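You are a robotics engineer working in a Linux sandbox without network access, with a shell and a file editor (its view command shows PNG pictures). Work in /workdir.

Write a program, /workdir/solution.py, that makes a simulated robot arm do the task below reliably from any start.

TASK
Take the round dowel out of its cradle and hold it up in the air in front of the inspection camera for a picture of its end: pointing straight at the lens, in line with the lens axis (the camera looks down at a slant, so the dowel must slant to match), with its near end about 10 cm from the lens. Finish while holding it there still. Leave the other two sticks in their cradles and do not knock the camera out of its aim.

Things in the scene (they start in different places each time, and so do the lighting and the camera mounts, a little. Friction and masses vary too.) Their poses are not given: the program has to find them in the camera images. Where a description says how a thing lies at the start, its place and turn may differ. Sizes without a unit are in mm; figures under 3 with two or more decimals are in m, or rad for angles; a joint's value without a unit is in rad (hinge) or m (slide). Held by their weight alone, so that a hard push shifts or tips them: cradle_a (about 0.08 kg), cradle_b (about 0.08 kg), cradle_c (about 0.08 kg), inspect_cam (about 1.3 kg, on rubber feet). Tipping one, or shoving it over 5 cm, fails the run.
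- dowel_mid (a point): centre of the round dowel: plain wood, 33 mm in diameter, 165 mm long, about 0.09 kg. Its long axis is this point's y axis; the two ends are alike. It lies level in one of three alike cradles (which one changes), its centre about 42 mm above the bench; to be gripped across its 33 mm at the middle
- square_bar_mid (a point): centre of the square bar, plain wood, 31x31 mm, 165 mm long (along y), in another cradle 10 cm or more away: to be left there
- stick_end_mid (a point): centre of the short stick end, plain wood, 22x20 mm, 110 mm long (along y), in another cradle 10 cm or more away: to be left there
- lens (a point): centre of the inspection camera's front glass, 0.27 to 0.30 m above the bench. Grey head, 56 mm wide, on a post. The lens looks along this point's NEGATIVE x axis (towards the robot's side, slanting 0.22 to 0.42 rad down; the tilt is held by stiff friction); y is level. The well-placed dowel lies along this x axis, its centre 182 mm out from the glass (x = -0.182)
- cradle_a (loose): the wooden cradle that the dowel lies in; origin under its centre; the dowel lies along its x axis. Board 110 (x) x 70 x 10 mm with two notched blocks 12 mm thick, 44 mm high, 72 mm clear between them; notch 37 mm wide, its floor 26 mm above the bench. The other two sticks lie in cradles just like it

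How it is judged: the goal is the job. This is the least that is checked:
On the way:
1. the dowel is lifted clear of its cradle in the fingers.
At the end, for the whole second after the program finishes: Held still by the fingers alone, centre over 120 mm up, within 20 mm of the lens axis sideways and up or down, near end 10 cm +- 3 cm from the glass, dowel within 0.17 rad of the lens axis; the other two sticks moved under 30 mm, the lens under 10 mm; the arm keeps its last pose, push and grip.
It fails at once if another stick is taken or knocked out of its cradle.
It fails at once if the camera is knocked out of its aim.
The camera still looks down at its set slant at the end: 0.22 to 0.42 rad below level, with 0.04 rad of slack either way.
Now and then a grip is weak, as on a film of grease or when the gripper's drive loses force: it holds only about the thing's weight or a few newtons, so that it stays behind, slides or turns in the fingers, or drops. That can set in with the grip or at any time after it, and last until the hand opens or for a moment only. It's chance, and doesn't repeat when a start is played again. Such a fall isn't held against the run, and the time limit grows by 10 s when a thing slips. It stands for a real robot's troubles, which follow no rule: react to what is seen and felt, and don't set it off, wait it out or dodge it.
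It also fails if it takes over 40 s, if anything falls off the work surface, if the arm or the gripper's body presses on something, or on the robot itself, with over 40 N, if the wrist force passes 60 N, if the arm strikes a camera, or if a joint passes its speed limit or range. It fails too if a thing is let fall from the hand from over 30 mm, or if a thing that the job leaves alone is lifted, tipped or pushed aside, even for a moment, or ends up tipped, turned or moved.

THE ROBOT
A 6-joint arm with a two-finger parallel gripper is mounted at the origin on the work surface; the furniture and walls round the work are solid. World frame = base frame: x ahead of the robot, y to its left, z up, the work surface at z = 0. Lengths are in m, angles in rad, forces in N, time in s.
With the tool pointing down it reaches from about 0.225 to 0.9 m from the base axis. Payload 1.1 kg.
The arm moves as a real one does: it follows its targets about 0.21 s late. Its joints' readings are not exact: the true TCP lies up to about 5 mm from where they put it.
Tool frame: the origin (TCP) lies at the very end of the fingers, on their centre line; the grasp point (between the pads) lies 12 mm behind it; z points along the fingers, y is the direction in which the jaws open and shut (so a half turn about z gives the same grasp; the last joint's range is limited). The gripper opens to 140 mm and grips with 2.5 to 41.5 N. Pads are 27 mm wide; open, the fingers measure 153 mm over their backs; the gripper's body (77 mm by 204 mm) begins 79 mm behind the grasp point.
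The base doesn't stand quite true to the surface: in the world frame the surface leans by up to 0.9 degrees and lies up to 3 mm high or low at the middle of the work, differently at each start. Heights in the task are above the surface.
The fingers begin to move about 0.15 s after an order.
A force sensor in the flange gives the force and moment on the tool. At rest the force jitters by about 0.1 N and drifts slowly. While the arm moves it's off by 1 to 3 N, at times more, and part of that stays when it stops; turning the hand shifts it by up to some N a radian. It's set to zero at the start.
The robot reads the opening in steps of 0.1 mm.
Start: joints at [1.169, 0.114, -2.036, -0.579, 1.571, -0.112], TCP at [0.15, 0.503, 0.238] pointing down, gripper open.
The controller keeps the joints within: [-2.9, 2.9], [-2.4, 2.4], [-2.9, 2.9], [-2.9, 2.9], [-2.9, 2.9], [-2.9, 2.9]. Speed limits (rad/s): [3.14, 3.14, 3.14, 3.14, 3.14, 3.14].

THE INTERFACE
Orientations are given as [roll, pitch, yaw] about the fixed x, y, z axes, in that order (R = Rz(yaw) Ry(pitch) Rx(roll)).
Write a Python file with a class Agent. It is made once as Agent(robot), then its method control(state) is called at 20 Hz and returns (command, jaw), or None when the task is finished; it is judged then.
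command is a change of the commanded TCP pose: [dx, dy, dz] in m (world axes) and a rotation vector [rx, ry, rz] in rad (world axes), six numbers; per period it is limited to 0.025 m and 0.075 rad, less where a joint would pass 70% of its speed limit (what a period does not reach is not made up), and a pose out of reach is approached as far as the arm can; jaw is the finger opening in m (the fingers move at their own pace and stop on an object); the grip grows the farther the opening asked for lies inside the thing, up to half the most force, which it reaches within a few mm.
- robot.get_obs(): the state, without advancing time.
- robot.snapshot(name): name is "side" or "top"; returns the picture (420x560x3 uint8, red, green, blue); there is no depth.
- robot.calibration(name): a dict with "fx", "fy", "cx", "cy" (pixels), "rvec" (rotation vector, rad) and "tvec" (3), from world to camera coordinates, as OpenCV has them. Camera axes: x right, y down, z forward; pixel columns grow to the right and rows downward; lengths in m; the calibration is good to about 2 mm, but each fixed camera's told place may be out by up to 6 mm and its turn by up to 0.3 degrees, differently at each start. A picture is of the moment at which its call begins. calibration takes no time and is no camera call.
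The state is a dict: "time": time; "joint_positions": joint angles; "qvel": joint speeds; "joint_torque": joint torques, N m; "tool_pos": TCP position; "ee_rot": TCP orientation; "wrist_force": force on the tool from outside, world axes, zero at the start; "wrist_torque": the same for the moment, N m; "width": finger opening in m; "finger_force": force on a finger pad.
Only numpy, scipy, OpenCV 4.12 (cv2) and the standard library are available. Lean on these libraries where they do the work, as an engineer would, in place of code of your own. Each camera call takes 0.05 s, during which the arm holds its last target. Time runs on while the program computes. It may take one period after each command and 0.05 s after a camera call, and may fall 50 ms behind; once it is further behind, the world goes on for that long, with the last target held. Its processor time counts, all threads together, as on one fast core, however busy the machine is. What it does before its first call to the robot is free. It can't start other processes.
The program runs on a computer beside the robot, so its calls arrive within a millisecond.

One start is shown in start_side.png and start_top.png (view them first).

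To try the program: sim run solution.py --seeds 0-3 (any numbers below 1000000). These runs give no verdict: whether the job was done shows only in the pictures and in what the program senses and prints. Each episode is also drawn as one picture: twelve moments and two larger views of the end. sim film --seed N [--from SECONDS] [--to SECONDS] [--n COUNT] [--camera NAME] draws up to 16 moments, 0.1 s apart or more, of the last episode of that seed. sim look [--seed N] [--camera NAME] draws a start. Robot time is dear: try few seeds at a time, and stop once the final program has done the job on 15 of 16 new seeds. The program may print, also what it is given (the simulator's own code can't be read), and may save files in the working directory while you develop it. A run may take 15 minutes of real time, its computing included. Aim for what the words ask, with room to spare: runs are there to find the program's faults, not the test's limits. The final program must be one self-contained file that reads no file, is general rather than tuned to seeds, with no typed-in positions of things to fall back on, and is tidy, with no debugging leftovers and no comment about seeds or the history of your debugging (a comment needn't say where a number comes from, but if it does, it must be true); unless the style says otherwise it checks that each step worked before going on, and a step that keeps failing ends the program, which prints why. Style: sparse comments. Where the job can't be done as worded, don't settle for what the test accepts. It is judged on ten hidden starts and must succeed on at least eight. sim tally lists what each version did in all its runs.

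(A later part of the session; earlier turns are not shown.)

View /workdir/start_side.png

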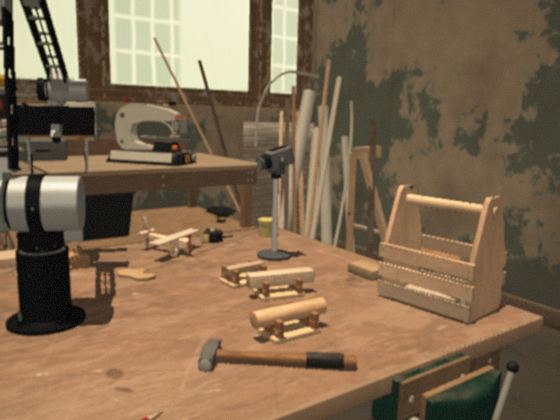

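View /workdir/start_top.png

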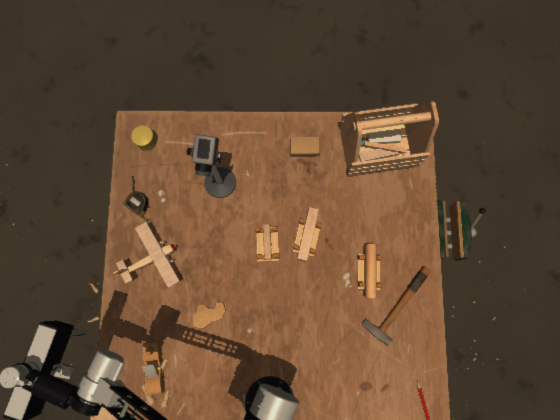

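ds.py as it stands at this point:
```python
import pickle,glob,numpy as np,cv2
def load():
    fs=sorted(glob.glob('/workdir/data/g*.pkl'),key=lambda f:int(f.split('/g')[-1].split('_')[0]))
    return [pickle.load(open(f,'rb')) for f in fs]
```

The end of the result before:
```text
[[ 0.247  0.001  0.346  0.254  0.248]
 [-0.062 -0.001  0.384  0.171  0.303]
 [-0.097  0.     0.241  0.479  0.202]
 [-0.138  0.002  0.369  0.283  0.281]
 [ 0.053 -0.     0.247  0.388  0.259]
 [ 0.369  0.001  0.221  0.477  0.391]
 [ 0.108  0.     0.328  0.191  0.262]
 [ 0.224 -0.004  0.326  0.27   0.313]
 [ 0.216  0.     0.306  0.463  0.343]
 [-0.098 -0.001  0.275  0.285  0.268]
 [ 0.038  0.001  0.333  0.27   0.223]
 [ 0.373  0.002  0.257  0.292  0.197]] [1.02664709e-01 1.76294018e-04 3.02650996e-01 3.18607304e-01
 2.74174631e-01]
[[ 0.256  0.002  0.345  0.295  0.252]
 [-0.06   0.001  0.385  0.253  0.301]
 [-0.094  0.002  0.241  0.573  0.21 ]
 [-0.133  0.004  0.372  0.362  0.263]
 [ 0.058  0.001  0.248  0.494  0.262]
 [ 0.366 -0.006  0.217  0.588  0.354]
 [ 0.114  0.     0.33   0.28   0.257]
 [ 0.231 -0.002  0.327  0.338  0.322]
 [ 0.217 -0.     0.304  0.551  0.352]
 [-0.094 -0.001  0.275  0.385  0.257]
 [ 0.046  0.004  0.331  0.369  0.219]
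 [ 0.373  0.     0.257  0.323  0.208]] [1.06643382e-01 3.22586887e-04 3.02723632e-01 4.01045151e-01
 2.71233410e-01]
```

```bash
cd /workdir; cat > p_vision.py <<'E'
"""Take the round dowel from its cradle and hold it in line with the inspection camera's lens."""
import itertools

import cv2
import numpy as np
from scipy.spatial.transform import Rotation

cv2.setNumThreads(1)

DOWEL_D, DOWEL_L = 0.033, 0.165
CRADLED_Z = 0.0425
BLOCK_Z = 0.040
STANDOFF = 0.182
PIVOT_Z = 0.30
GLASS_X = -0.0577
PAD_BACK = 0.012
UP = np.array([0.0, 0.0, 1.0])


class Failure(Exception):
    """The job can't go on."""


class Retry(Exception):
    """The dowel has to be picked up afresh."""


def aim(yaw, slant=0.0):
    """Frame whose x axis heads along yaw and rises by slant."""
    return Rotation.from_euler("ZY", [yaw, -slant]).as_matrix()


# ---------------------------------------------------------------- pictures

class View:
    def __init__(self, robot, name, frames):
        cal = robot.calibration(name)
        self.R = cv2.Rodrigues(np.asarray(cal["rvec"], float))[0]
        self.t = np.asarray(cal["tvec"], float).ravel()
        self.f = np.array([cal["fx"], cal["fy"]])
        self.c = np.array([cal["cx"], cal["cy"]])
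        self.eye = -self.R.T @ self.t
        self.blur = {"top": 0.5, "side": 0.8}[name]
        self.img = np.mean([robot.snapshot(name) for _ in range(frames)], 0, dtype=np.float32)
        self.log = np.log(self.img + 2)
        # Green over blue tells the woods apart and hardly changes with shade or glare.
        self.tint = self.log[..., 1] - self.log[..., 2]

    def project(self, p):
        q = p @ self.R.T + self.t
        return q[..., :2] / q[..., 2:] * self.f + self.c

    def sample(self, layer, p):
        uv = self.project(p).astype(np.float32)
        out = cv2.remap(layer, uv.reshape(-1, *uv.shape[-2:]), None, cv2.INTER_LINEAR,
                        borderMode=cv2.BORDER_REPLICATE)
        return out.reshape(p.shape[:-1])

    def slide(self, p, z):
        """The point at height z on the line of sight through p."""
        return self.eye + (p - self.eye) * (z - self.eye[2]) / (p[2] - self.eye[2])


CELL = 0.003


def plane(z):
    """Grid over the area in front of the arm."""
    x, y = np.meshgrid(np.arange(0.1, 1.0, CELL), np.arange(-0.65, 0.65, CELL), indexing="ij")
    return np.dstack([x, y, np.full_like(x, z)])


def stencil(patches, yaw, size):
    """Picture of (x0, x1, y0, y1, value) rectangles in mm, and its mask."""
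    n = int(size / CELL)
    x, y = np.mgrid[-n:n + 1, -n:n + 1] * CELL * 1000
    u, v = x * np.cos(yaw) + y * np.sin(yaw), y * np.cos(yaw) - x * np.sin(yaw)
    value, mask = np.zeros_like(u), np.zeros_like(u)
    for x0, x1, y0, y1, level in patches:
        depth = np.minimum(np.minimum(u - x0, x1 - u), np.minimum(v - y0, y1 - v))
        cover = np.clip(depth / (CELL * 1000) + 0.5, 0, 1)
        value += cover * (level - value)
        mask = np.maximum(mask, cover)
    return value.astype(np.float32), mask.astype(np.float32)


def correlate(layer, patches, yaws, size, noise):
    """Best normalised correlation with the pattern in each cell, and the yaw that gives it."""
    scores = []
    for yaw in yaws:
        value, mask = stencil(patches, yaw, size)
        mask /= mask.sum()
        value -= (value * mask).sum()
        kernel = value * mask / np.sqrt((value ** 2 * mask).sum())
        var = cv2.filter2D(layer ** 2, -1, mask) - cv2.filter2D(layer, -1, mask) ** 2
        scores.append(cv2.filter2D(layer, -1, kernel) / np.sqrt(np.maximum(var, 0) + noise ** 2))
    return np.max(scores, 0), yaws[np.argmax(scores, 0)]


def peaks(score, grid, count, apart):
    score = score.copy()
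    for _ in range(count):
        cell = np.unravel_index(score.argmax(), score.shape)
        yield cell
        score[np.linalg.norm(grid - grid[cell], axis=2) < apart] = -np.inf


# ---------------------------------------------------------------- inspection camera

def solid(points, normals, label):
    """Faces (corners, normal, label) of a convex solid given in mm."""
    faces = []
    for n in np.array(normals, float):
        n /= np.linalg.norm(n)
        corners = points[points @ n > (points @ n).max() - 1e-6]
        d = corners - corners.mean(0)
        order = np.argsort(np.arctan2(d @ np.cross(n, d[0]), d @ d[0]))
        faces.append((corners[order] / 1000, n, label(n)))
    return faces


def box(name, x, y, z, shaded=False):
    points = np.array(list(itertools.product(x, y, z)), float)
    return solid(points, [*np.eye(3), *-np.eye(3)], lambda n: (name, *(np.sign(n) if shaded else ())))


def bevelled_box(name, x, y, z, bevel):
    mid, half = np.mean([x, y, z], 1), np.ptp([x, y, z], axis=1) / 2
    points = np.array([mid + np.multiply(s, half - bevel * (1 - e))
                       for s in itertools.product((-1, 1), repeat=3) for e in np.eye(3)])
    normals = [n for n in itertools.product((-1, 0, 1), repeat=3) if any(n)]
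    return solid(points, normals,
                 lambda n: (name, "top") if n[2] > 0 else (name, np.sign(n[1]), n[1] == 0 and n[0] > 0))


def cylinder(name, axis, ends, radius, shaded=False):
    along, u, v = np.roll(np.eye(3), -axis, 0)
    angles = np.arange(32) * np.pi / 16 + np.pi / 4
    spokes = np.outer(np.cos(angles), u) + np.outer(np.sin(angles), v)
    points = np.vstack([1.013 * radius * spokes[::2] + end * along for end in ends])

    def label(n):
        k = np.abs(n).argmax()
        return (name, k, n[k] > 0) if shaded else (name,)
    return solid(points, [*spokes[1::2], along, -along], label)


class HeadModel:
    """The camera's head about its tilt pivot, with sizes fitted to pictures of it.

    A pose is (x, y, z, yaw, slant, gap); gap is how far the side view disagrees with the top view.
    """
    HALF, FINE = 30, 6
    STEP = np.array([0.0007, 0.0007, 0.0007, 0.015, 0.015, 0.0007])

    def __init__(self):
        stand = (cylinder("post", 2, (-110, -58.9), 8.8) + cylinder("collar", 2, (-58.9, -43.5), 12.6)
                 + box("yoke", (-10.8, 10.8), (-35.4, 35.4), (-43.5, -38.6)))
        left = [box("left", (-10.8, 10.8), (32.4, 35.4), (-43.5, 8.8), True),
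                cylinder("knob", 1, (35.4, 47.1), 9.5)]
        right = [box("right", (-10.8, 10.8), (-35.4, -32.4), (-43.5, 8.8), True),
                 cylinder("bolt", 1, (-39.3, -35.4), 5.5)]
        body = (bevelled_box("body", (-25.2, 46.4), (-26.4, 26.4), (-26.1, 26.1), 3.8)
                + box("plate", (-13.1, 36.5), (-14.7, 14.7), (26.1, 28)))
        lens = (cylinder("barrel", 0, (-46.3, -25.2), 20.9, True)
                + cylinder("ring", 0, (-57.2, -46.3), 17.7, True)
                + cylinder("glass", 0, (GLASS_X * 1000, -57.2), 14.5))
        self.labels = [("background",)]
        self.meshes = []
        for far, near in ((left, right), (right, left)):
            back_to_front = [(stand + far[1] + far[0], False), (body, True), (near[0] + near[1], False), (lens, True)]
            faces = [(*face, tilts) for part, tilts in back_to_front for face in part]
            corners, normals, labels, tilts = zip(*faces)
            self.labels += [k for k in dict.fromkeys(labels) if k not in self.labels]
            counts = [len(c) for c in corners]
            self.meshes.append((np.vstack(corners), np.array(normals), [self.labels.index(k) for k in labels],
                                np.array(tilts)[:, None], np.r_[0, np.cumsum(counts)]))
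        coarse = np.arange(2 * self.HALF * self.FINE) // self.FINE
        self.pixel = coarse[:, None] * 2 * self.HALF + coarse

    def draw(self, view, corner, pivot, yaw, slant):
        level, tilted = aim(yaw), aim(yaw, slant)
        points, normals, labels, tilts, first = self.meshes[int((view.eye - pivot) @ level[:, 1] > 0)]
        points = pivot + np.where(np.repeat(tilts, np.diff(first), 0), points @ tilted.T, points @ level.T)
        normals = np.where(tilts, normals @ tilted.T, normals @ level.T)
        uv = np.round(((view.project(points) - corner + 0.5) * self.FINE - 0.5) * 16).astype(np.int32)
        out = np.zeros(self.pixel.shape, np.uint8)
        for i in np.flatnonzero(((view.eye - points[first[:-1]]) * normals).sum(1) > 0):
            cv2.fillConvexPoly(out, uv[first[i]:first[i + 1]], labels[i], cv2.LINE_8, 4)
        return out

    def paint(self, drawing, colours, background, blur):
        lut = np.zeros((256, 1, 4), np.uint8)
        lut[0, 0, 3] = 255
        lut[1:len(colours) + 1, 0, :3] = np.clip(colours, 0, 255)
        out = cv2.resize(cv2.LUT(cv2.merge([drawing] * 4), lut), (2 * self.HALF,) * 2,
                         interpolation=cv2.INTER_AREA).astype(np.float32)
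        return cv2.GaussianBlur(out[..., :3] + out[..., 3:] / 255 * background, (0, 0), blur)

    def linearise(self, view, pose, gap_axis):
        """Normal equations of one view, with the faces' colours and the background left free."""
        size, count = 2 * self.HALF, len(self.labels)
        corner = np.round(view.project(pose[:3] + pose[5] * gap_axis - 0.005 * UP)).astype(int) - self.HALF
        img = cv2.getRectSubPix(view.img, (size, size), tuple(corner + self.HALF - 0.5))

        def draw(p):
            return self.draw(view, corner, p[:3] + p[5] * gap_axis, p[3], p[4])
        sharp = np.bincount((self.pixel * count + draw(pose)).ravel(), minlength=size * size * count)
        sharp = np.float32(sharp.reshape(size, size, count) / self.FINE ** 2)
        cover = cv2.GaussianBlur(sharp, (0, 0), view.blur)
        free = np.float32(cover[..., :1] > 0.96)
        spread = sum(k * cv2.GaussianBlur(np.dstack([img * free, free]), (0, 0), sx, sigmaY=sy)
                     for k, sx, sy in ((1, 0.7, 1.3), (1e-2, 2.5, 2.5), (1e-5, 8, 8)))
        background = spread[..., :3] / (spread[..., 3:] + 1e-12)
        use = (free[..., 0] == 0) & (cover[..., self.labels.index(("post",))] < 0.3)

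        A = cover[use][:, 1:].astype(float)
        b = (img - cv2.GaussianBlur(sharp[..., :1] * background, (0, 0), view.blur))[use]
        weight = np.ones(len(b))
        for _ in range(3):
            Aw = A * weight[:, None]
            inverse = np.linalg.inv(Aw.T @ A + 0.05 * np.eye(count - 1))
            colours = inverse @ (Aw.T @ b + 0.05 * img[use].mean(0))
            residual = b - A @ colours
            weight = 1 / (1 + (residual ** 2).mean(1) / 100)
        J = np.array([self.paint(draw(pose + d), colours, background, view.blur)[use]
                      - self.paint(draw(pose - d), colours, background, view.blur)[use]
                      for d in np.diag(self.STEP)], float) / 2
        J -= A @ (inverse @ Aw.T @ J)
        Jw = (J * weight[:, None]).reshape(6, -1)
        misfit = np.abs(residual).mean() / np.abs(img[use] - img[use].mean(0)).mean()
        return Jw @ J.reshape(6, -1).T, Jw @ residual.ravel(), misfit

    def refine(self, top, side, pose):
        for _ in range(15):
            H, g, misfit = zip(self.linearise(top, pose, np.zeros(3)), self.linearise(side, pose, side.R[0]))
            step = 1.3 * np.linalg.solve(sum(H) + np.eye(6), sum(g))
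            pose = pose + np.clip(step, -4, 4) * self.STEP
            if np.abs(step).max() < 0.12:
                break
        return pose, max(misfit)

    def match_side(self, side, pivot, yaw):
        """Pixel at which a plain grey drawing of the head best fits the side view."""
        greys = {"post": 150, "collar": 30, "barrel": 35, "plate": 40, "knob": 35, "body": 90, "glass": 100, "bolt": 130}
        colours = [[130 if k == ("body", "top") else greys.get(k[0], 70)] * 3 for k in self.labels[1:]]
        uv, margin = side.project(pivot), 9
        corner = np.round(uv).astype(int) - self.HALF
        drawing = self.draw(side, corner, pivot, yaw, 0.32)
        template = self.paint(drawing, colours, 100, side.blur)[..., 2].copy()
        mask = cv2.resize(np.float32(drawing > 0), template.shape, interpolation=cv2.INTER_AREA)
        window = cv2.getRectSubPix(side.img, (2 * (self.HALF + margin),) * 2, tuple(corner + self.HALF - 0.5))
        score = cv2.matchTemplate(window[..., 2].copy(), template, cv2.TM_CCOEFF_NORMED, mask=mask)
        return uv + cv2.minMaxLoc(np.nan_to_num(score))[3] - margin

    def locate(self, top, side):
        grid = plane(PIVOT_Z + 0.028)
        pattern = [(-35, 35, -25, 25, 1), (-24, 24, -15, 15, 0), (-56, -37, -17, 17, 0)]
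        score, yaws = correlate(top.sample(top.log[..., 2].copy(), grid), pattern,
                                np.arange(-0.9, 0.91, 0.12), 0.063, 0.1)
        warmth = top.sample(top.log[..., 0] - top.log[..., 2], grid)
        score -= cv2.blur(np.abs(warmth), (13, 13))
        for cell in peaks(score, grid, 3, 0.05):
            yaw = yaws[cell]
            plate = aim(yaw, 0.32) @ [0.012, 0, 0.028]
            pivot = grid[cell] - plate
            seen = self.match_side(side, pivot, yaw)
            up = top.slide(grid[cell], grid[cell][2] + 0.01) - grid[cell]
            moves = np.array([up, 0.01 * side.R[0]])
            rise, gap = np.linalg.solve((side.project(pivot + moves) - side.project(pivot)).T, seen - side.project(pivot))
            pose, misfit = self.refine(top, side, np.r_[pivot + rise * up, yaw, 0.32, 0.01 * gap])
            if misfit < 0.45 and 0.14 < pose[4] < 0.5:
                return pose, misfit
        raise Failure("can't find the inspection camera")


# ---------------------------------------------------------------- sticks

def find_cradles(top):
    """(centre, yaw, tint of the stick) for the three cradles, most dowel-like first."""
    grid = plane(BLOCK_Z)
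    pattern = [(-60, 60, -46, -17, 0), (-60, 60, 17, 46, 0), (-55, 55, -35, -17, 0.3), (-55, 55, 17, 35, 0.3)]
    pattern += [(x - 7, x + 7, y - 9, y + 9, 1) for x in (-42, 42) for y in (-26, 26)]
    score, yaws = correlate(top.sample(top.tint, grid), pattern,
                            np.linspace(-np.pi / 2, np.pi / 2, 30, endpoint=False), 0.078, 0.04)
    found = []
    for cell in peaks(score, grid, 3, 0.07):
        if score[cell] > 0.45:
            line = grid[cell] + np.outer(np.linspace(-0.04, 0.04, 21), aim(yaws[cell])[:, 0])
            found.append((grid[cell], yaws[cell], np.median(top.sample(top.tint, line)), score[cell]))
    return sorted(found, key=lambda c: -c[2])
E
cat > tv.py <<'E'
import sys,time
from p_vision import *
from ds import load
class Fake:
    def __init__(s,d): s.d=d;s.k=0
    def calibration(s,n): return s.d['cal_'+n]
    def snapshot(s,n): s.k+=1;return s.d[n][s.k%len(s.d[n])]
if __name__=='__main__':
  hm=HeadModel();np.set_printoptions(suppress=True,precision=3,linewidth=150)
  for i,d in enumerate(load()):
    r=Fake(d);top,side=View(r,'top',2),View(r,'side',4)
    t=time.time();p,m=hm.locate(top,side);t1=time.time();c=find_cradles(top)
    print(i,p,round(m,2),round(t1-t,2),round(time.time()-t1,2),'bench',np.median(top.sample(top.tint,plane(0)[50:200,100:300])))
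    print('   ',*[np.r_[x[0][:2],x[1:]] for x in c])
E
OPENBLAS_NUM_THREADS=1 python3 tv.py
```

```text
0 [ 0.68   0.178  0.3    0.246  0.347 -0.005] 0.25 0.68 0.69 bench 0.35482934
    [ 0.481 -0.164 -0.314  0.421  0.799] [ 0.511  0.025 -0.419  0.315  0.771] [ 0.637 -0.08   0.209  0.283  0.738]
1 [ 0.79   0.109  0.293 -0.062  0.385  0.012] 0.22 0.62 0.65 bench 0.423244
    [ 0.562 -0.122  0.314  0.483  0.76 ] [ 0.502 -0.008  0.     0.378  0.79 ] [ 0.532 -0.248  0.209  0.348  0.615]
2 [ 0.741  0.047  0.307 -0.098  0.24  -0.007] 0.21 0.59 0.65 bench 0.37879837
    [ 0.532 -0.035 -0.314  0.447  0.796] [ 0.502 -0.266  0.105  0.333  0.812] [ 0.538 -0.155 -0.314  0.299  0.809]
3 [ 0.691  0.226  0.296 -0.138  0.368 -0.001] 0.26 0.65 0.65 bench 0.33323115
    [ 0.448 -0.074  0.419  0.394  0.768] [0.508 0.052 0.209 0.289 0.802] [ 0.517 -0.317 -0.209  0.26   0.691]
4 [0.751 0.114 0.299 0.053 0.248 0.004] 0.21 0.6 0.69 bench 0.38251245
    [ 0.496 -0.065 -0.628  0.444  0.733] [ 0.52  -0.311  0.209  0.328  0.697] [ 0.469 -0.182 -0.314  0.278  0.701]
5 [ 0.736 -0.01   0.305  0.371  0.224 -0.   ] 0.21 0.57 0.68 bench 0.41845793
    [ 0.532 -0.251  0.     0.474  0.771] [ 0.475 -0.119 -0.105  0.369  0.806] [ 0.571 -0.002  0.     0.323  0.764]
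6 [0.705 0.265 0.307 0.107 0.329 0.002] 0.23 0.59 0.7 bench 0.34069735
    [ 0.595 -0.188 -0.209  0.394  0.822] [ 0.424 -0.047  0.209  0.292  0.804] [ 0.631 -0.053 -0.419  0.25   0.757]
7 [ 0.751  0.166  0.306  0.221  0.324 -0.006] 0.21 0.61 0.71 bench 0.36734968
    [ 0.559 -0.212 -0.314  0.422  0.815] [0.487 0.055 0.    0.316 0.855] [ 0.463 -0.074  0.314  0.283  0.768]
8 [0.726 0.121 0.296 0.213 0.302 0.003] 0.2 0.56 0.7 bench 0.4160071
    [0.454 0.025 0.314 0.473 0.801] [ 0.496 -0.125 -0.105  0.368  0.779] [ 0.439 -0.299 -0.209  0.334  0.711]
9 [ 0.739  0.215  0.295 -0.097  0.277 -0.012] 0.23 0.53 0.67 bench 0.3774307
    [ 0.424 -0.341  0.105  0.443  0.759] [ 0.505  0.037 -0.105  0.328  0.848] [ 0.547 -0.107  0.314  0.295  0.783]
10 [ 0.748  0.15   0.303  0.038  0.332 -0.004] 0.21 0.52 0.67 bench 0.3797976
    [ 0.484 -0.266 -0.105  0.444  0.707] [0.562 0.031 0.105 0.338 0.758] [ 0.466 -0.113  0.419  0.312  0.726]
11 [0.767 0.158 0.305 0.375 0.255 0.004] 0.18 0.54 0.68 bench 0.3556214
    [ 0.556  0.055 -0.314  0.42   0.812] [ 0.424 -0.089  0.105  0.309  0.844] [ 0.604 -0.404 -0.419  0.281  0.713]
```

```bash
cd /workdir; cat > p_outline.py <<'E'


def outline(view, centres, axes, inset):
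    """Points inset from the dowel's outline, in strips: [pose, strip, point, xyz]."""
    across = np.cross(axes, centres - view.eye)
    across /= np.linalg.norm(across, axis=1, keepdims=True)
    along = np.linspace(-0.078, 0.078, 40).reshape(8, 5)
    end = np.tile(np.linspace(-0.011, 0.011, 10).reshape(2, 5), (2, 1))
    sign = np.ones((4, 5)) * [[1], [1], [-1], [-1]]
    edge = np.full_like(along, DOWEL_D / 2 - inset)
    u = np.vstack([along, along, sign * (DOWEL_L / 2 - inset)])[..., None]
    v = np.vstack([edge, -edge, end])[..., None]
    return centres[:, None, None] + u * axes[:, None, None] + v * across[:, None, None]


def edge_strength(view, centres, axes):
    inside, outside = outline(view, centres, axes, 0.003), outline(view, centres, axes, -0.003)
    layers = (view.tint * 8, (view.log[..., 0] - view.log[..., 1]) * 4, view.log[..., 1] * 2)
    steps = [(view.sample(k, inside) - view.sample(k, outside)).mean(2) for k in layers]
    return np.tanh(np.linalg.norm(steps, axis=0)).mean(1)


def maximise(score, spans, rounds=7, count=150):
    """Cross-entropy search about zero; score takes a batch of candidates."""
    rng = np.random.default_rng(0)
    mean, cov = np.zeros(len(spans)), np.diag(np.square(spans))
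    for _ in range(rounds):
        batch = rng.multivariate_normal(mean, cov, count)
        best = batch[np.argsort(score(batch))[-count // 7:]]
        mean, cov = best.mean(0), 0.25 * cov + 0.75 * np.cov(best.T)
    return mean, score(mean[None])[0]


def fit_lying(top, centre, yaw):
    def pose(d):
        angle = yaw + d[:, 2]
        return centre + d[:, :2] @ aim(yaw)[:, :2].T, np.c_[np.cos(angle), np.sin(angle), 0 * angle]
    d, _ = maximise(lambda d: edge_strength(top, *pose(d)), [0.005, 0.003, 0.06])
    return pose(d[None])[0][0], yaw + d[2]
E
cat > p_agent.py <<'E'


# ---------------------------------------------------------------- motion

PERIOD = 0.05
FLIP = np.diag([1.0, -1.0, -1.0])
OPEN, SQUEEZE = 0.072, 0.02


class Agent:
    def __init__(self, robot):
        self.head = HeadModel()
        self.robot = robot
        self.state = robot.get_obs()
        self.pos, self.rot = self.measured()
        self.jaw = self.state["width"]
        self.steps = self.job()

    def control(self, state):
        self.state = state
        try:
            return next(self.steps), self.jaw
        except Failure as reason:
            print("Giving up:", reason)
        except StopIteration:
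            pass
        return None

    def measured(self):
        return np.array(self.state["tool_pos"]), Rotation.from_euler("xyz", self.state["ee_rot"]).as_matrix()

    def wait(self, seconds):
        for _ in range(round(seconds / PERIOD)):
            yield np.zeros(6)

    def move(self, pos, rot=None, speed=0.3):
        shift = pos - self.pos
        turn = Rotation.from_matrix((self.rot if rot is None else rot) @ self.rot.T).as_rotvec()
        length = np.linalg.norm(shift)
        seconds = max(1.5 * length / speed, 1.5 * np.linalg.norm(turn) / 1.1, np.sqrt(6 * length / 1.2), 0.15)
        t = np.linspace(0, 1, int(np.ceil(seconds / PERIOD)) + 1)
        for part in np.diff(3 * t ** 2 - 2 * t ** 3):
            self.pos = self.pos + part * shift
            self.rot = Rotation.from_rotvec(part * turn).as_matrix() @ self.rot
            yield part * np.r_[shift, turn]

    def settle(self):
        yield from self.wait(0.45)
        pos, rot = self.measured()
        print("settle", self.pos - pos, Rotation.from_matrix(self.rot @ rot.T).as_rotvec())

    def look(self):
        return View(self.robot, "top", 1), View(self.robot, "side", 3)

    def job(self):
        top, side = self.look()
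        pose, _ = self.head.locate(top, side)
        c = find_cradles(top)[0]
        centre, yaw = fit_lying(top, top.slide(c[0], CRADLED_Z), c[1])
        print(pose, centre, yaw, c)
        frame = aim(*pose[3:5])
        target = pose[:3] + frame[:, 0] * (GLASS_X - STANDOFF)
        self.jaw = OPEN
        yield from self.move(np.r_[0.40, 0.15, 0.2], aim(yaw) @ FLIP)
        yield from self.move(centre + 0.08 * UP)
        yield from self.move(centre - 0.015 * UP, speed=0.15)
        yield from self.settle()
        while self.jaw > 0.03:
            self.jaw -= 0.0012
            yield np.zeros(6)
        self.jaw = SQUEEZE
        yield from self.wait(0.5)
        yield from self.move(centre + 0.07 * UP, speed=0.15)
        yield from self.settle()
        self.look()
        yield from self.move(target - 0.015 * frame[:, 2], frame @ FLIP)
        yield from self.settle()
        self.look()
E
cat > p_debug.py <<'E'


import pickle, os, time
np.set_printoptions(suppress=True, precision=4, linewidth=170)
class _Spy:
    def __init__(s, r): s.r = r; s.shots = []; s.cal = {}
    def get_obs(s): return s.r.get_obs()
    def calibration(s, n): s.cal[n] = s.r.calibration(n); return s.cal[n]
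    def snapshot(s, n):
        o = s.r.get_obs(); im = s.r.snapshot(n); s.shots.append((n, o, im)); return im
_Base = Agent
class Agent(_Base):
    def __init__(s, r):
        s.spy = _Spy(r); s.logs = []; super().__init__(s.spy)
    def control(s, st):
        out = None
        try:
            out = super().control(st)
        finally:
            s.logs.append(dict(st, jaw=s.jaw, cmd=s.pos.copy()))
            if out is None or st['time'] > 39.5 and not getattr(s, 'saved', 0):
                s.saved = 1
                key = '%.4f' % s.spy.cal['top']['tvec'][2]
                pickle.dump(dict(logs=s.logs, shots=s.spy.shots, cal=s.spy.cal, notes=getattr(s, 'notes', None)), open('/workdir/data/r%s.pkl' % key, 'wb'))
                print('saved', key)
        return out
E
cat p_vision.py p_outline.py p_agent.py p_debug.py > dbg.py; sim run dbg.py --seeds 0-3
```

```text
seed 0: ran (14.12 s, 1.27 s of it while the program computed)
  peaks (forces smoothed over 0.04 s; joint_speed as a share of its limit): {'wrist_N': 1.68, 'joint_speed': 0.22}
  printed:
    [ 0.6796  0.1778  0.3004  0.2453  0.3466 -0.0047] [ 0.4775 -0.1616  0.0425] -0.31523739918664956 (array([ 0.481, -0.164,  0.04 ]), np.float64(-0.3141592653589793), np.float32(0.42066878), np.float32(0.7997525))
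    settle [-0.0006 -0.0006 -0.0015] [ 0.0014  0.0029 -0.0001]
    settle [ 0.     -0.0008  0.0001] [0.0003 0.0009 0.0002]
    settle [ 0.0001 -0.     -0.0003] [-0.0002  0.0009  0.0012]
    saved 1.3842
seed 1: ran (13.69 s, 1.24 s of it while the program computed)
  peaks (forces smoothed over 0.04 s; joint_speed as a share of its limit): {'wrist_N': 1.44, 'joint_speed': 0.28}
  printed:
    [ 0.79    0.1085  0.2927 -0.0629  0.3854  0.012 ] [ 0.5682 -0.1213  0.0425] 0.2736192944677156 (array([ 0.562, -0.122,  0.04 ]), np.float64(0.3141592653589793), np.float32(0.48572856), np.float32(0.76360166))
    settle [-0.0006 -0.0006 -0.0016] [ 0.      0.0032 -0.0001]
    settle [ 0.     -0.0007  0.0002] [-0.0007  0.001   0.0002]
    settle [-0.0005  0.0001 -0.0013] [0.0002 0.0024 0.0001]
    saved 1.3972
seed 2: ran (12.87 s, 1.12 s of it while the program computed)
  peaks (forces smoothed over 0.04 s; joint_speed as a share of its limit): {'wrist_N': 1.8, 'joint_speed': 0.22}
  printed:
    [ 0.7413  0.0473  0.3065 -0.0978  0.2405 -0.0065] [ 0.5368 -0.0332  0.0425] -0.2576147042869055 (array([ 0.532, -0.032,  0.04 ]), np.float64(-0.3141592653589793), np.float32(0.4427197), np.float32(0.79319775))
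    settle [-0.0006 -0.0007 -0.0015] [ 0.0009  0.0031 -0.0001]
    settle [ 0.     -0.0006  0.0001] [0.0005 0.0008 0.0002]
    settle [-0.0003 -0.0001  0.0003] [0.0004 0.     0.0011]
    saved 1.4090
seed 3: ran (13.83 s, 1.23 s of it while the program computed)
  peaks (forces smoothed over 0.04 s; joint_speed as a share of its limit): {'wrist_N': 1.52, 'joint_speed': 0.37}
  printed:
    [ 0.6912  0.2259  0.2959 -0.1377  0.3682 -0.0009] [ 0.4515 -0.074   0.0425] 0.48435348851730287 (array([ 0.448, -0.074,  0.04 ]), np.float64(0.418879020478639), np.float32(0.39602792), np.float32(0.76809245))
    settle [-0.0005 -0.0002 -0.0009] [ 0.      0.0021 -0.0003]
    settle [ 0.0003 -0.0003  0.0007] [-0.0008 -0.0004  0.    ]
    settle [-0.0001  0.0005 -0.0002] [0.0001 0.0006 0.0001]
    saved 1.3998
seed 0 drawn, picture: /workdir/pics/film_16_0.png
seed 1 drawn, picture: /workdir/pics/film_16_1.png
seed 2 drawn, picture: /workdir/pics/film_16_2.png
seed 3 drawn, picture: /workdir/pics/film_16_3.png
4 run
```

View /workdir/pics/film_16_1.png

```bash
cd /workdir; cat > rl.py <<'E'
import pickle,numpy as np,cv2
from p_vision import *
np.set_printoptions(suppress=True,precision=3,linewidth=170)
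def run(k): return pickle.load(open('data/r%s.pkl'%k,'rb'))
class Rep:
    def __init__(s,r,i=0): s.r=r;s.i=i
    def calibration(s,n): return s.r['cal'][n]
    def snapshot(s,n):
        m,s.obs,im=s.r['shots'][s.i];assert m==n;s.i+=1;return im
def looks(r):
    p=Rep(r);o=[]
    while p.i<len(r['shots']):
        t=View(p,'top',1);n=0
        while p.i+n<len(r['shots']) and r['shots'][p.i+n][0]=='side':n+=1
        o.append((t,View(p,'side',n) if n else None,p.obs))
    return o
def trace(k,a,b,st=1):
    for l in run(k)['logs'][::st]:
        if a<=l['time']<=b: print('%.2f'%l['time'],l['tool_pos'],'jaw %.4f w %.4f ff %.2f'%(l['jaw'],l['width'],l['finger_force']),l['wrist_force'].round(2),l['wrist_torque'])
E
python3 - <<'E'
from rl import *
trace('1.3972',7,14,2)
rows=[]
for k in ('1.3842','1.3972','1.4090','1.3998'):
    L=looks(run(k));t,s,o=L[-1];r=[]
    for v,v0 in((t,L[0][0]),(s,L[0][1])):
        u=v.project(o['tool_pos']).astype(int);sl=np.s_[u[1]-55:u[1]+45,u[0]-45:u[0]+45]
        r+=[v.img[sl],np.dstack([np.clip(128+(v.tint[sl]-.38)*500,0,255)]*3)]
    r.append(np.clip(np.abs(s.img-L[0][1].img)[sl]*4,0,255))
    rows.append(np.hstack(r))
cv2.imwrite('S.png',cv2.resize(np.vstack(rows).astype('u1'),None,fx=4,fy=4,interpolation=cv2.INTER_CUBIC)[...,::-1])
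E
```

View /workdir/S.png

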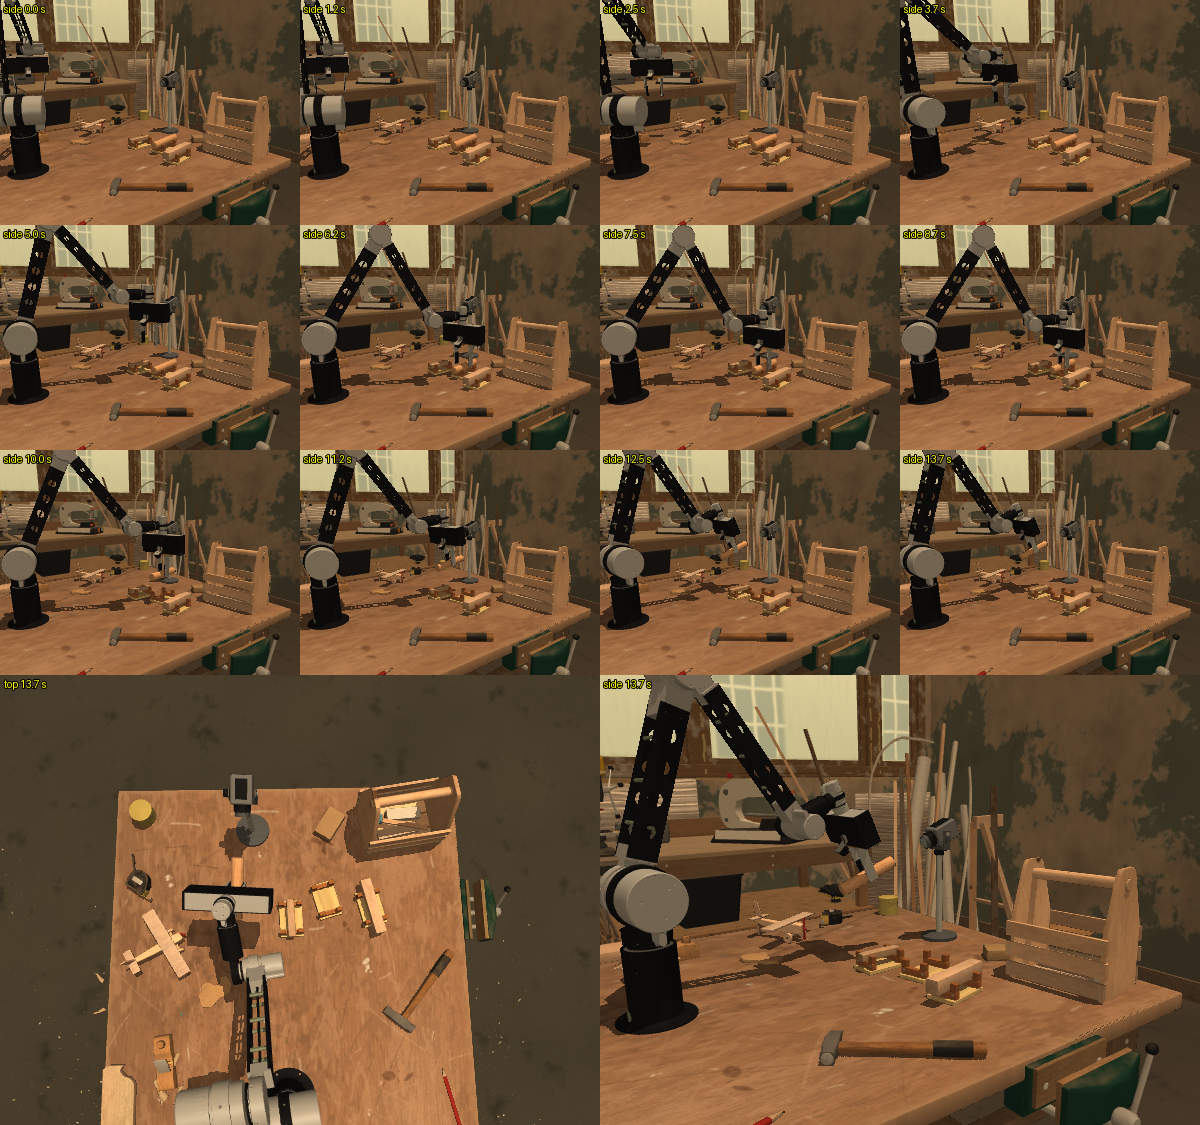

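```text
7.04 [ 0.569 -0.121  0.028] jaw 0.0624 w 0.0678 ff 0.00 [-4.88 -0.18  0.31] [-0.002  0.008 -0.001]
7.14 [ 0.568 -0.121  0.028] jaw 0.0600 w 0.0654 ff 0.00 [-4.96 -0.37  0.41] [ 0.004  0.01  -0.006]
7.24 [ 0.568 -0.121  0.028] jaw 0.0576 w 0.0631 ff 0.00 [-4.95 -0.35  0.22] [-0.012  0.013 -0.017]
7.34 [ 0.568 -0.121  0.028] jaw 0.0552 w 0.0606 ff 0.00 [-5.05 -0.16  0.37] [-0.006  0.013 -0.001]
7.44 [ 0.568 -0.121  0.028] jaw 0.0528 w 0.0582 ff 0.00 [-5.25 -0.48  0.51] [ 0.011  0.013 -0.015]
7.54 [ 0.568 -0.121  0.028] jaw 0.0504 w 0.0559 ff 0.00 [-5.16 -0.46  0.37] [-0.002  0.013  0.003]
7.64 [ 0.568 -0.121  0.028] jaw 0.0480 w 0.0534 ff 0.00 [-5.17 -0.48  0.43] [-0.012  0.006 -0.005]
7.74 [ 0.568 -0.121  0.028] jaw 0.0456 w 0.0510 ff 0.09 [-5.02 -0.66  0.86] [-0.056 -0.001 -0.029]
7.84 [ 0.568 -0.121  0.028] jaw 0.0432 w 0.0487 ff 0.06 [-5.15 -0.34  0.64] [-0.026  0.004 -0.008]
7.94 [ 0.568 -0.121  0.028] jaw 0.0408 w 0.0462 ff 0.21 [-4.88 -1.06  0.59] [-0.097 -0.02  -0.014]
8.04 [ 0.568 -0.121  0.028] jaw 0.0384 w 0.0439 ff 0.22 [-5.01 -1.29  0.67] [-0.095 -0.016 -0.006]
8.14 [ 0.568 -0.121  0.028] jaw 0.0360 w 0.0415 ff 0.22 [-4.87 -0.89  0.75] [-0.091 -0.019 -0.009]
8.24 [ 0.568 -0.121  0.028] jaw 0.0336 w 0.0390 ff 0.22 [-5.12 -0.82  0.57] [-0.066 -0.02   0.005]
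8.34 [ 0.568 -0.121  0.028] jaw 0.0312 w 0.0367 ff 0.21 [-4.84 -1.13  0.53] [-0.076 -0.01  -0.009]
8.44 [ 0.568 -0.121  0.028] jaw 0.0200 w 0.0343 ff 0.21 [-5.39 -0.83  0.42] [-0.085 -0.002 -0.004]
8.54 [ 0.568 -0.121  0.028] jaw 0.0200 w 0.0324 ff 20.75 [-5.47 -0.56  0.59] [-0.01  -0.002 -0.011]
8.64 [ 0.568 -0.121  0.028] jaw 0.0200 w 0.0324 ff 20.75 [-5.5  -0.68  0.7 ] [-0.031  0.009  0.005]
8.74 [ 0.568 -0.121  0.028] jaw 0.0200 w 0.0324 ff 20.75 [-5.43 -0.68  0.71] [-0.025  0.018 -0.018]
8.84 [ 0.568 -0.121  0.028] jaw 0.0200 w 0.0324 ff 20.75 [-5.42 -0.61  0.74] [-0.038  0.012 -0.015]
8.94 [ 0.568 -0.121  0.028] jaw 0.0200 w 0.0324 ff 20.75 [-5.57 -0.75  0.79] [-0.046  0.004 -0.013]
9.04 [ 0.568 -0.121  0.028] jaw 0.0200 w 0.0324 ff 20.75 [-5.53 -0.63  0.64] [-0.044  0.01  -0.01 ]
9.14 [ 0.568 -0.121  0.029] jaw 0.0200 w 0.0324 ff 20.75 [-5.4  -0.66 -0.55] [-0.044 -0.009 -0.021]
9.24 [ 0.567 -0.12   0.033] jaw 0.0200 w 0.0324 ff 20.75 [-5.05 -0.22 -1.48] [-0.002  0.023 -0.003]
9.34 [ 0.567 -0.12   0.041] jaw 0.0200 w 0.0324 ff 20.75 [-6.   -0.9  -1.48] [-0.002  0.036 -0.016]
9.44 [ 0.568 -0.12   0.054] jaw 0.0200 w 0.0324 ff 20.75 [-5.58 -0.59 -0.63] [-0.023  0.009  0.002]
9.54 [ 0.568 -0.121  0.068] jaw 0.0200 w 0.0324 ff 20.75 [-5.6   0.08 -1.08] [-0.012  0.004 -0.004]
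9.64 [ 0.568 -0.121  0.082] jaw 0.0200 w 0.0324 ff 20.75 [-5.69 -0.92 -1.4 ] [-0.006  0.028 -0.013]
9.74 [ 0.569 -0.121  0.095] jaw 0.0200 w 0.0324 ff 20.75 [-5.3  -0.74 -0.27] [-0.016  0.018 -0.005]
9.84 [ 0.569 -0.121  0.105] jaw 0.0200 w 0.0324 ff 20.75 [-5.43 -0.76 -0.42] [ 0.002  0.032 -0.023]
9.94 [ 0.569 -0.121  0.11 ] jaw 0.0200 w 0.0324 ff 20.75 [-5.8  -0.63 -1.23] [-0.001  0.02  -0.023]
10.04 [ 0.568 -0.121  0.112] jaw 0.0200 w 0.0324 ff 20.75 [-5.18 -0.91 -1.12] [-0.003  0.028 -0.023]
10.14 [ 0.568 -0.121  0.112] jaw 0.0200 w 0.0324 ff 20.75 [-5.17 -0.9  -1.03] [ 0.005  0.019 -0.024]
10.24 [ 0.568 -0.121  0.112] jaw 0.0200 w 0.0324 ff 20.75 [-5.11 -0.75 -1.11] [-0.012  0.009 -0.041]
10.54 [ 0.568 -0.121  0.113] jaw 0.0200 w 0.0324 ff 20.75 [-5.26 -0.64 -1.32] [-0.019  0.013 -0.027]
10.64 [ 0.569 -0.12   0.114] jaw 0.0200 w 0.0324 ff 20.75 [-5.31 -1.57 -1.53] [-0.053  0.023 -0.01 ]
10.74 [ 0.569 -0.114  0.116] jaw 0.0200 w 0.0324 ff 20.75 [-5.24 -1.42 -1.29] [-0.082  0.035 -0.012]
10.84 [ 0.569 -0.102  0.12 ] jaw 0.0200 w 0.0324 ff 20.75 [-6.32 -0.53 -0.88] [-0.07   0.045 -0.019]
10.94 [ 0.57  -0.085  0.125] jaw 0.0200 w 0.0324 ff 20.75 [-5.73 -0.17 -0.36] [-0.045  0.088 -0.012]
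11.04 [ 0.571 -0.063  0.132] jaw 0.0200 w 0.0324 ff 20.75 [-7.25 -1.66 -0.65] [-0.042  0.094 -0.006]
11.14 [ 0.572 -0.039  0.139] jaw 0.0200 w 0.0324 ff 20.75 [-6.58 -0.7  -1.9 ] [-0.028  0.128 -0.021]
11.24 [ 0.572 -0.012  0.148] jaw 0.0200 w 0.0324 ff 20.75 [-6.98  0.53 -1.29] [-0.038  0.182 -0.031]
11.34 [0.573 0.015 0.156] jaw 0.0200 w 0.0324 ff 20.75 [-7.56  1.43 -1.5 ] [ 0.003  0.213 -0.025]
11.44 [0.574 0.042 0.164] jaw 0.0200 w 0.0324 ff 20.75 [-8.05 -1.13 -2.5 ] [ 0.015  0.261 -0.039]
11.54 [0.574 0.066 0.172] jaw 0.0200 w 0.0324 ff 20.75 [-9.2  -0.   -1.84] [ 0.033  0.299 -0.022]
11.64 [0.574 0.087 0.179] jaw 0.0200 w 0.0324 ff 20.75 [-8.42 -0.31 -1.95] [ 0.054  0.294 -0.021]
11.74 [0.574 0.104 0.184] jaw 0.0200 w 0.0324 ff 20.75 [-7.96  0.35 -2.09] [ 0.074  0.324 -0.036]
11.84 [0.574 0.115 0.187] jaw 0.0200 w 0.0324 ff 20.75 [-8.77 -0.02 -1.58] [ 0.069  0.344 -0.032]
11.94 [0.574 0.12  0.189] jaw 0.0200 w 0.0324 ff 20.75 [-8.35  0.1  -2.36] [ 0.043  0.352 -0.028]
12.04 [0.574 0.121 0.19 ] jaw 0.0200 w 0.0324 ff 20.75 [-8.15 -0.   -2.6 ] [ 0.037  0.357 -0.043]
12.14 [0.574 0.122 0.19 ] jaw 0.0200 w 0.0324 ff 20.75 [-8.61  0.14 -2.65] [ 0.013  0.343 -0.044]
```

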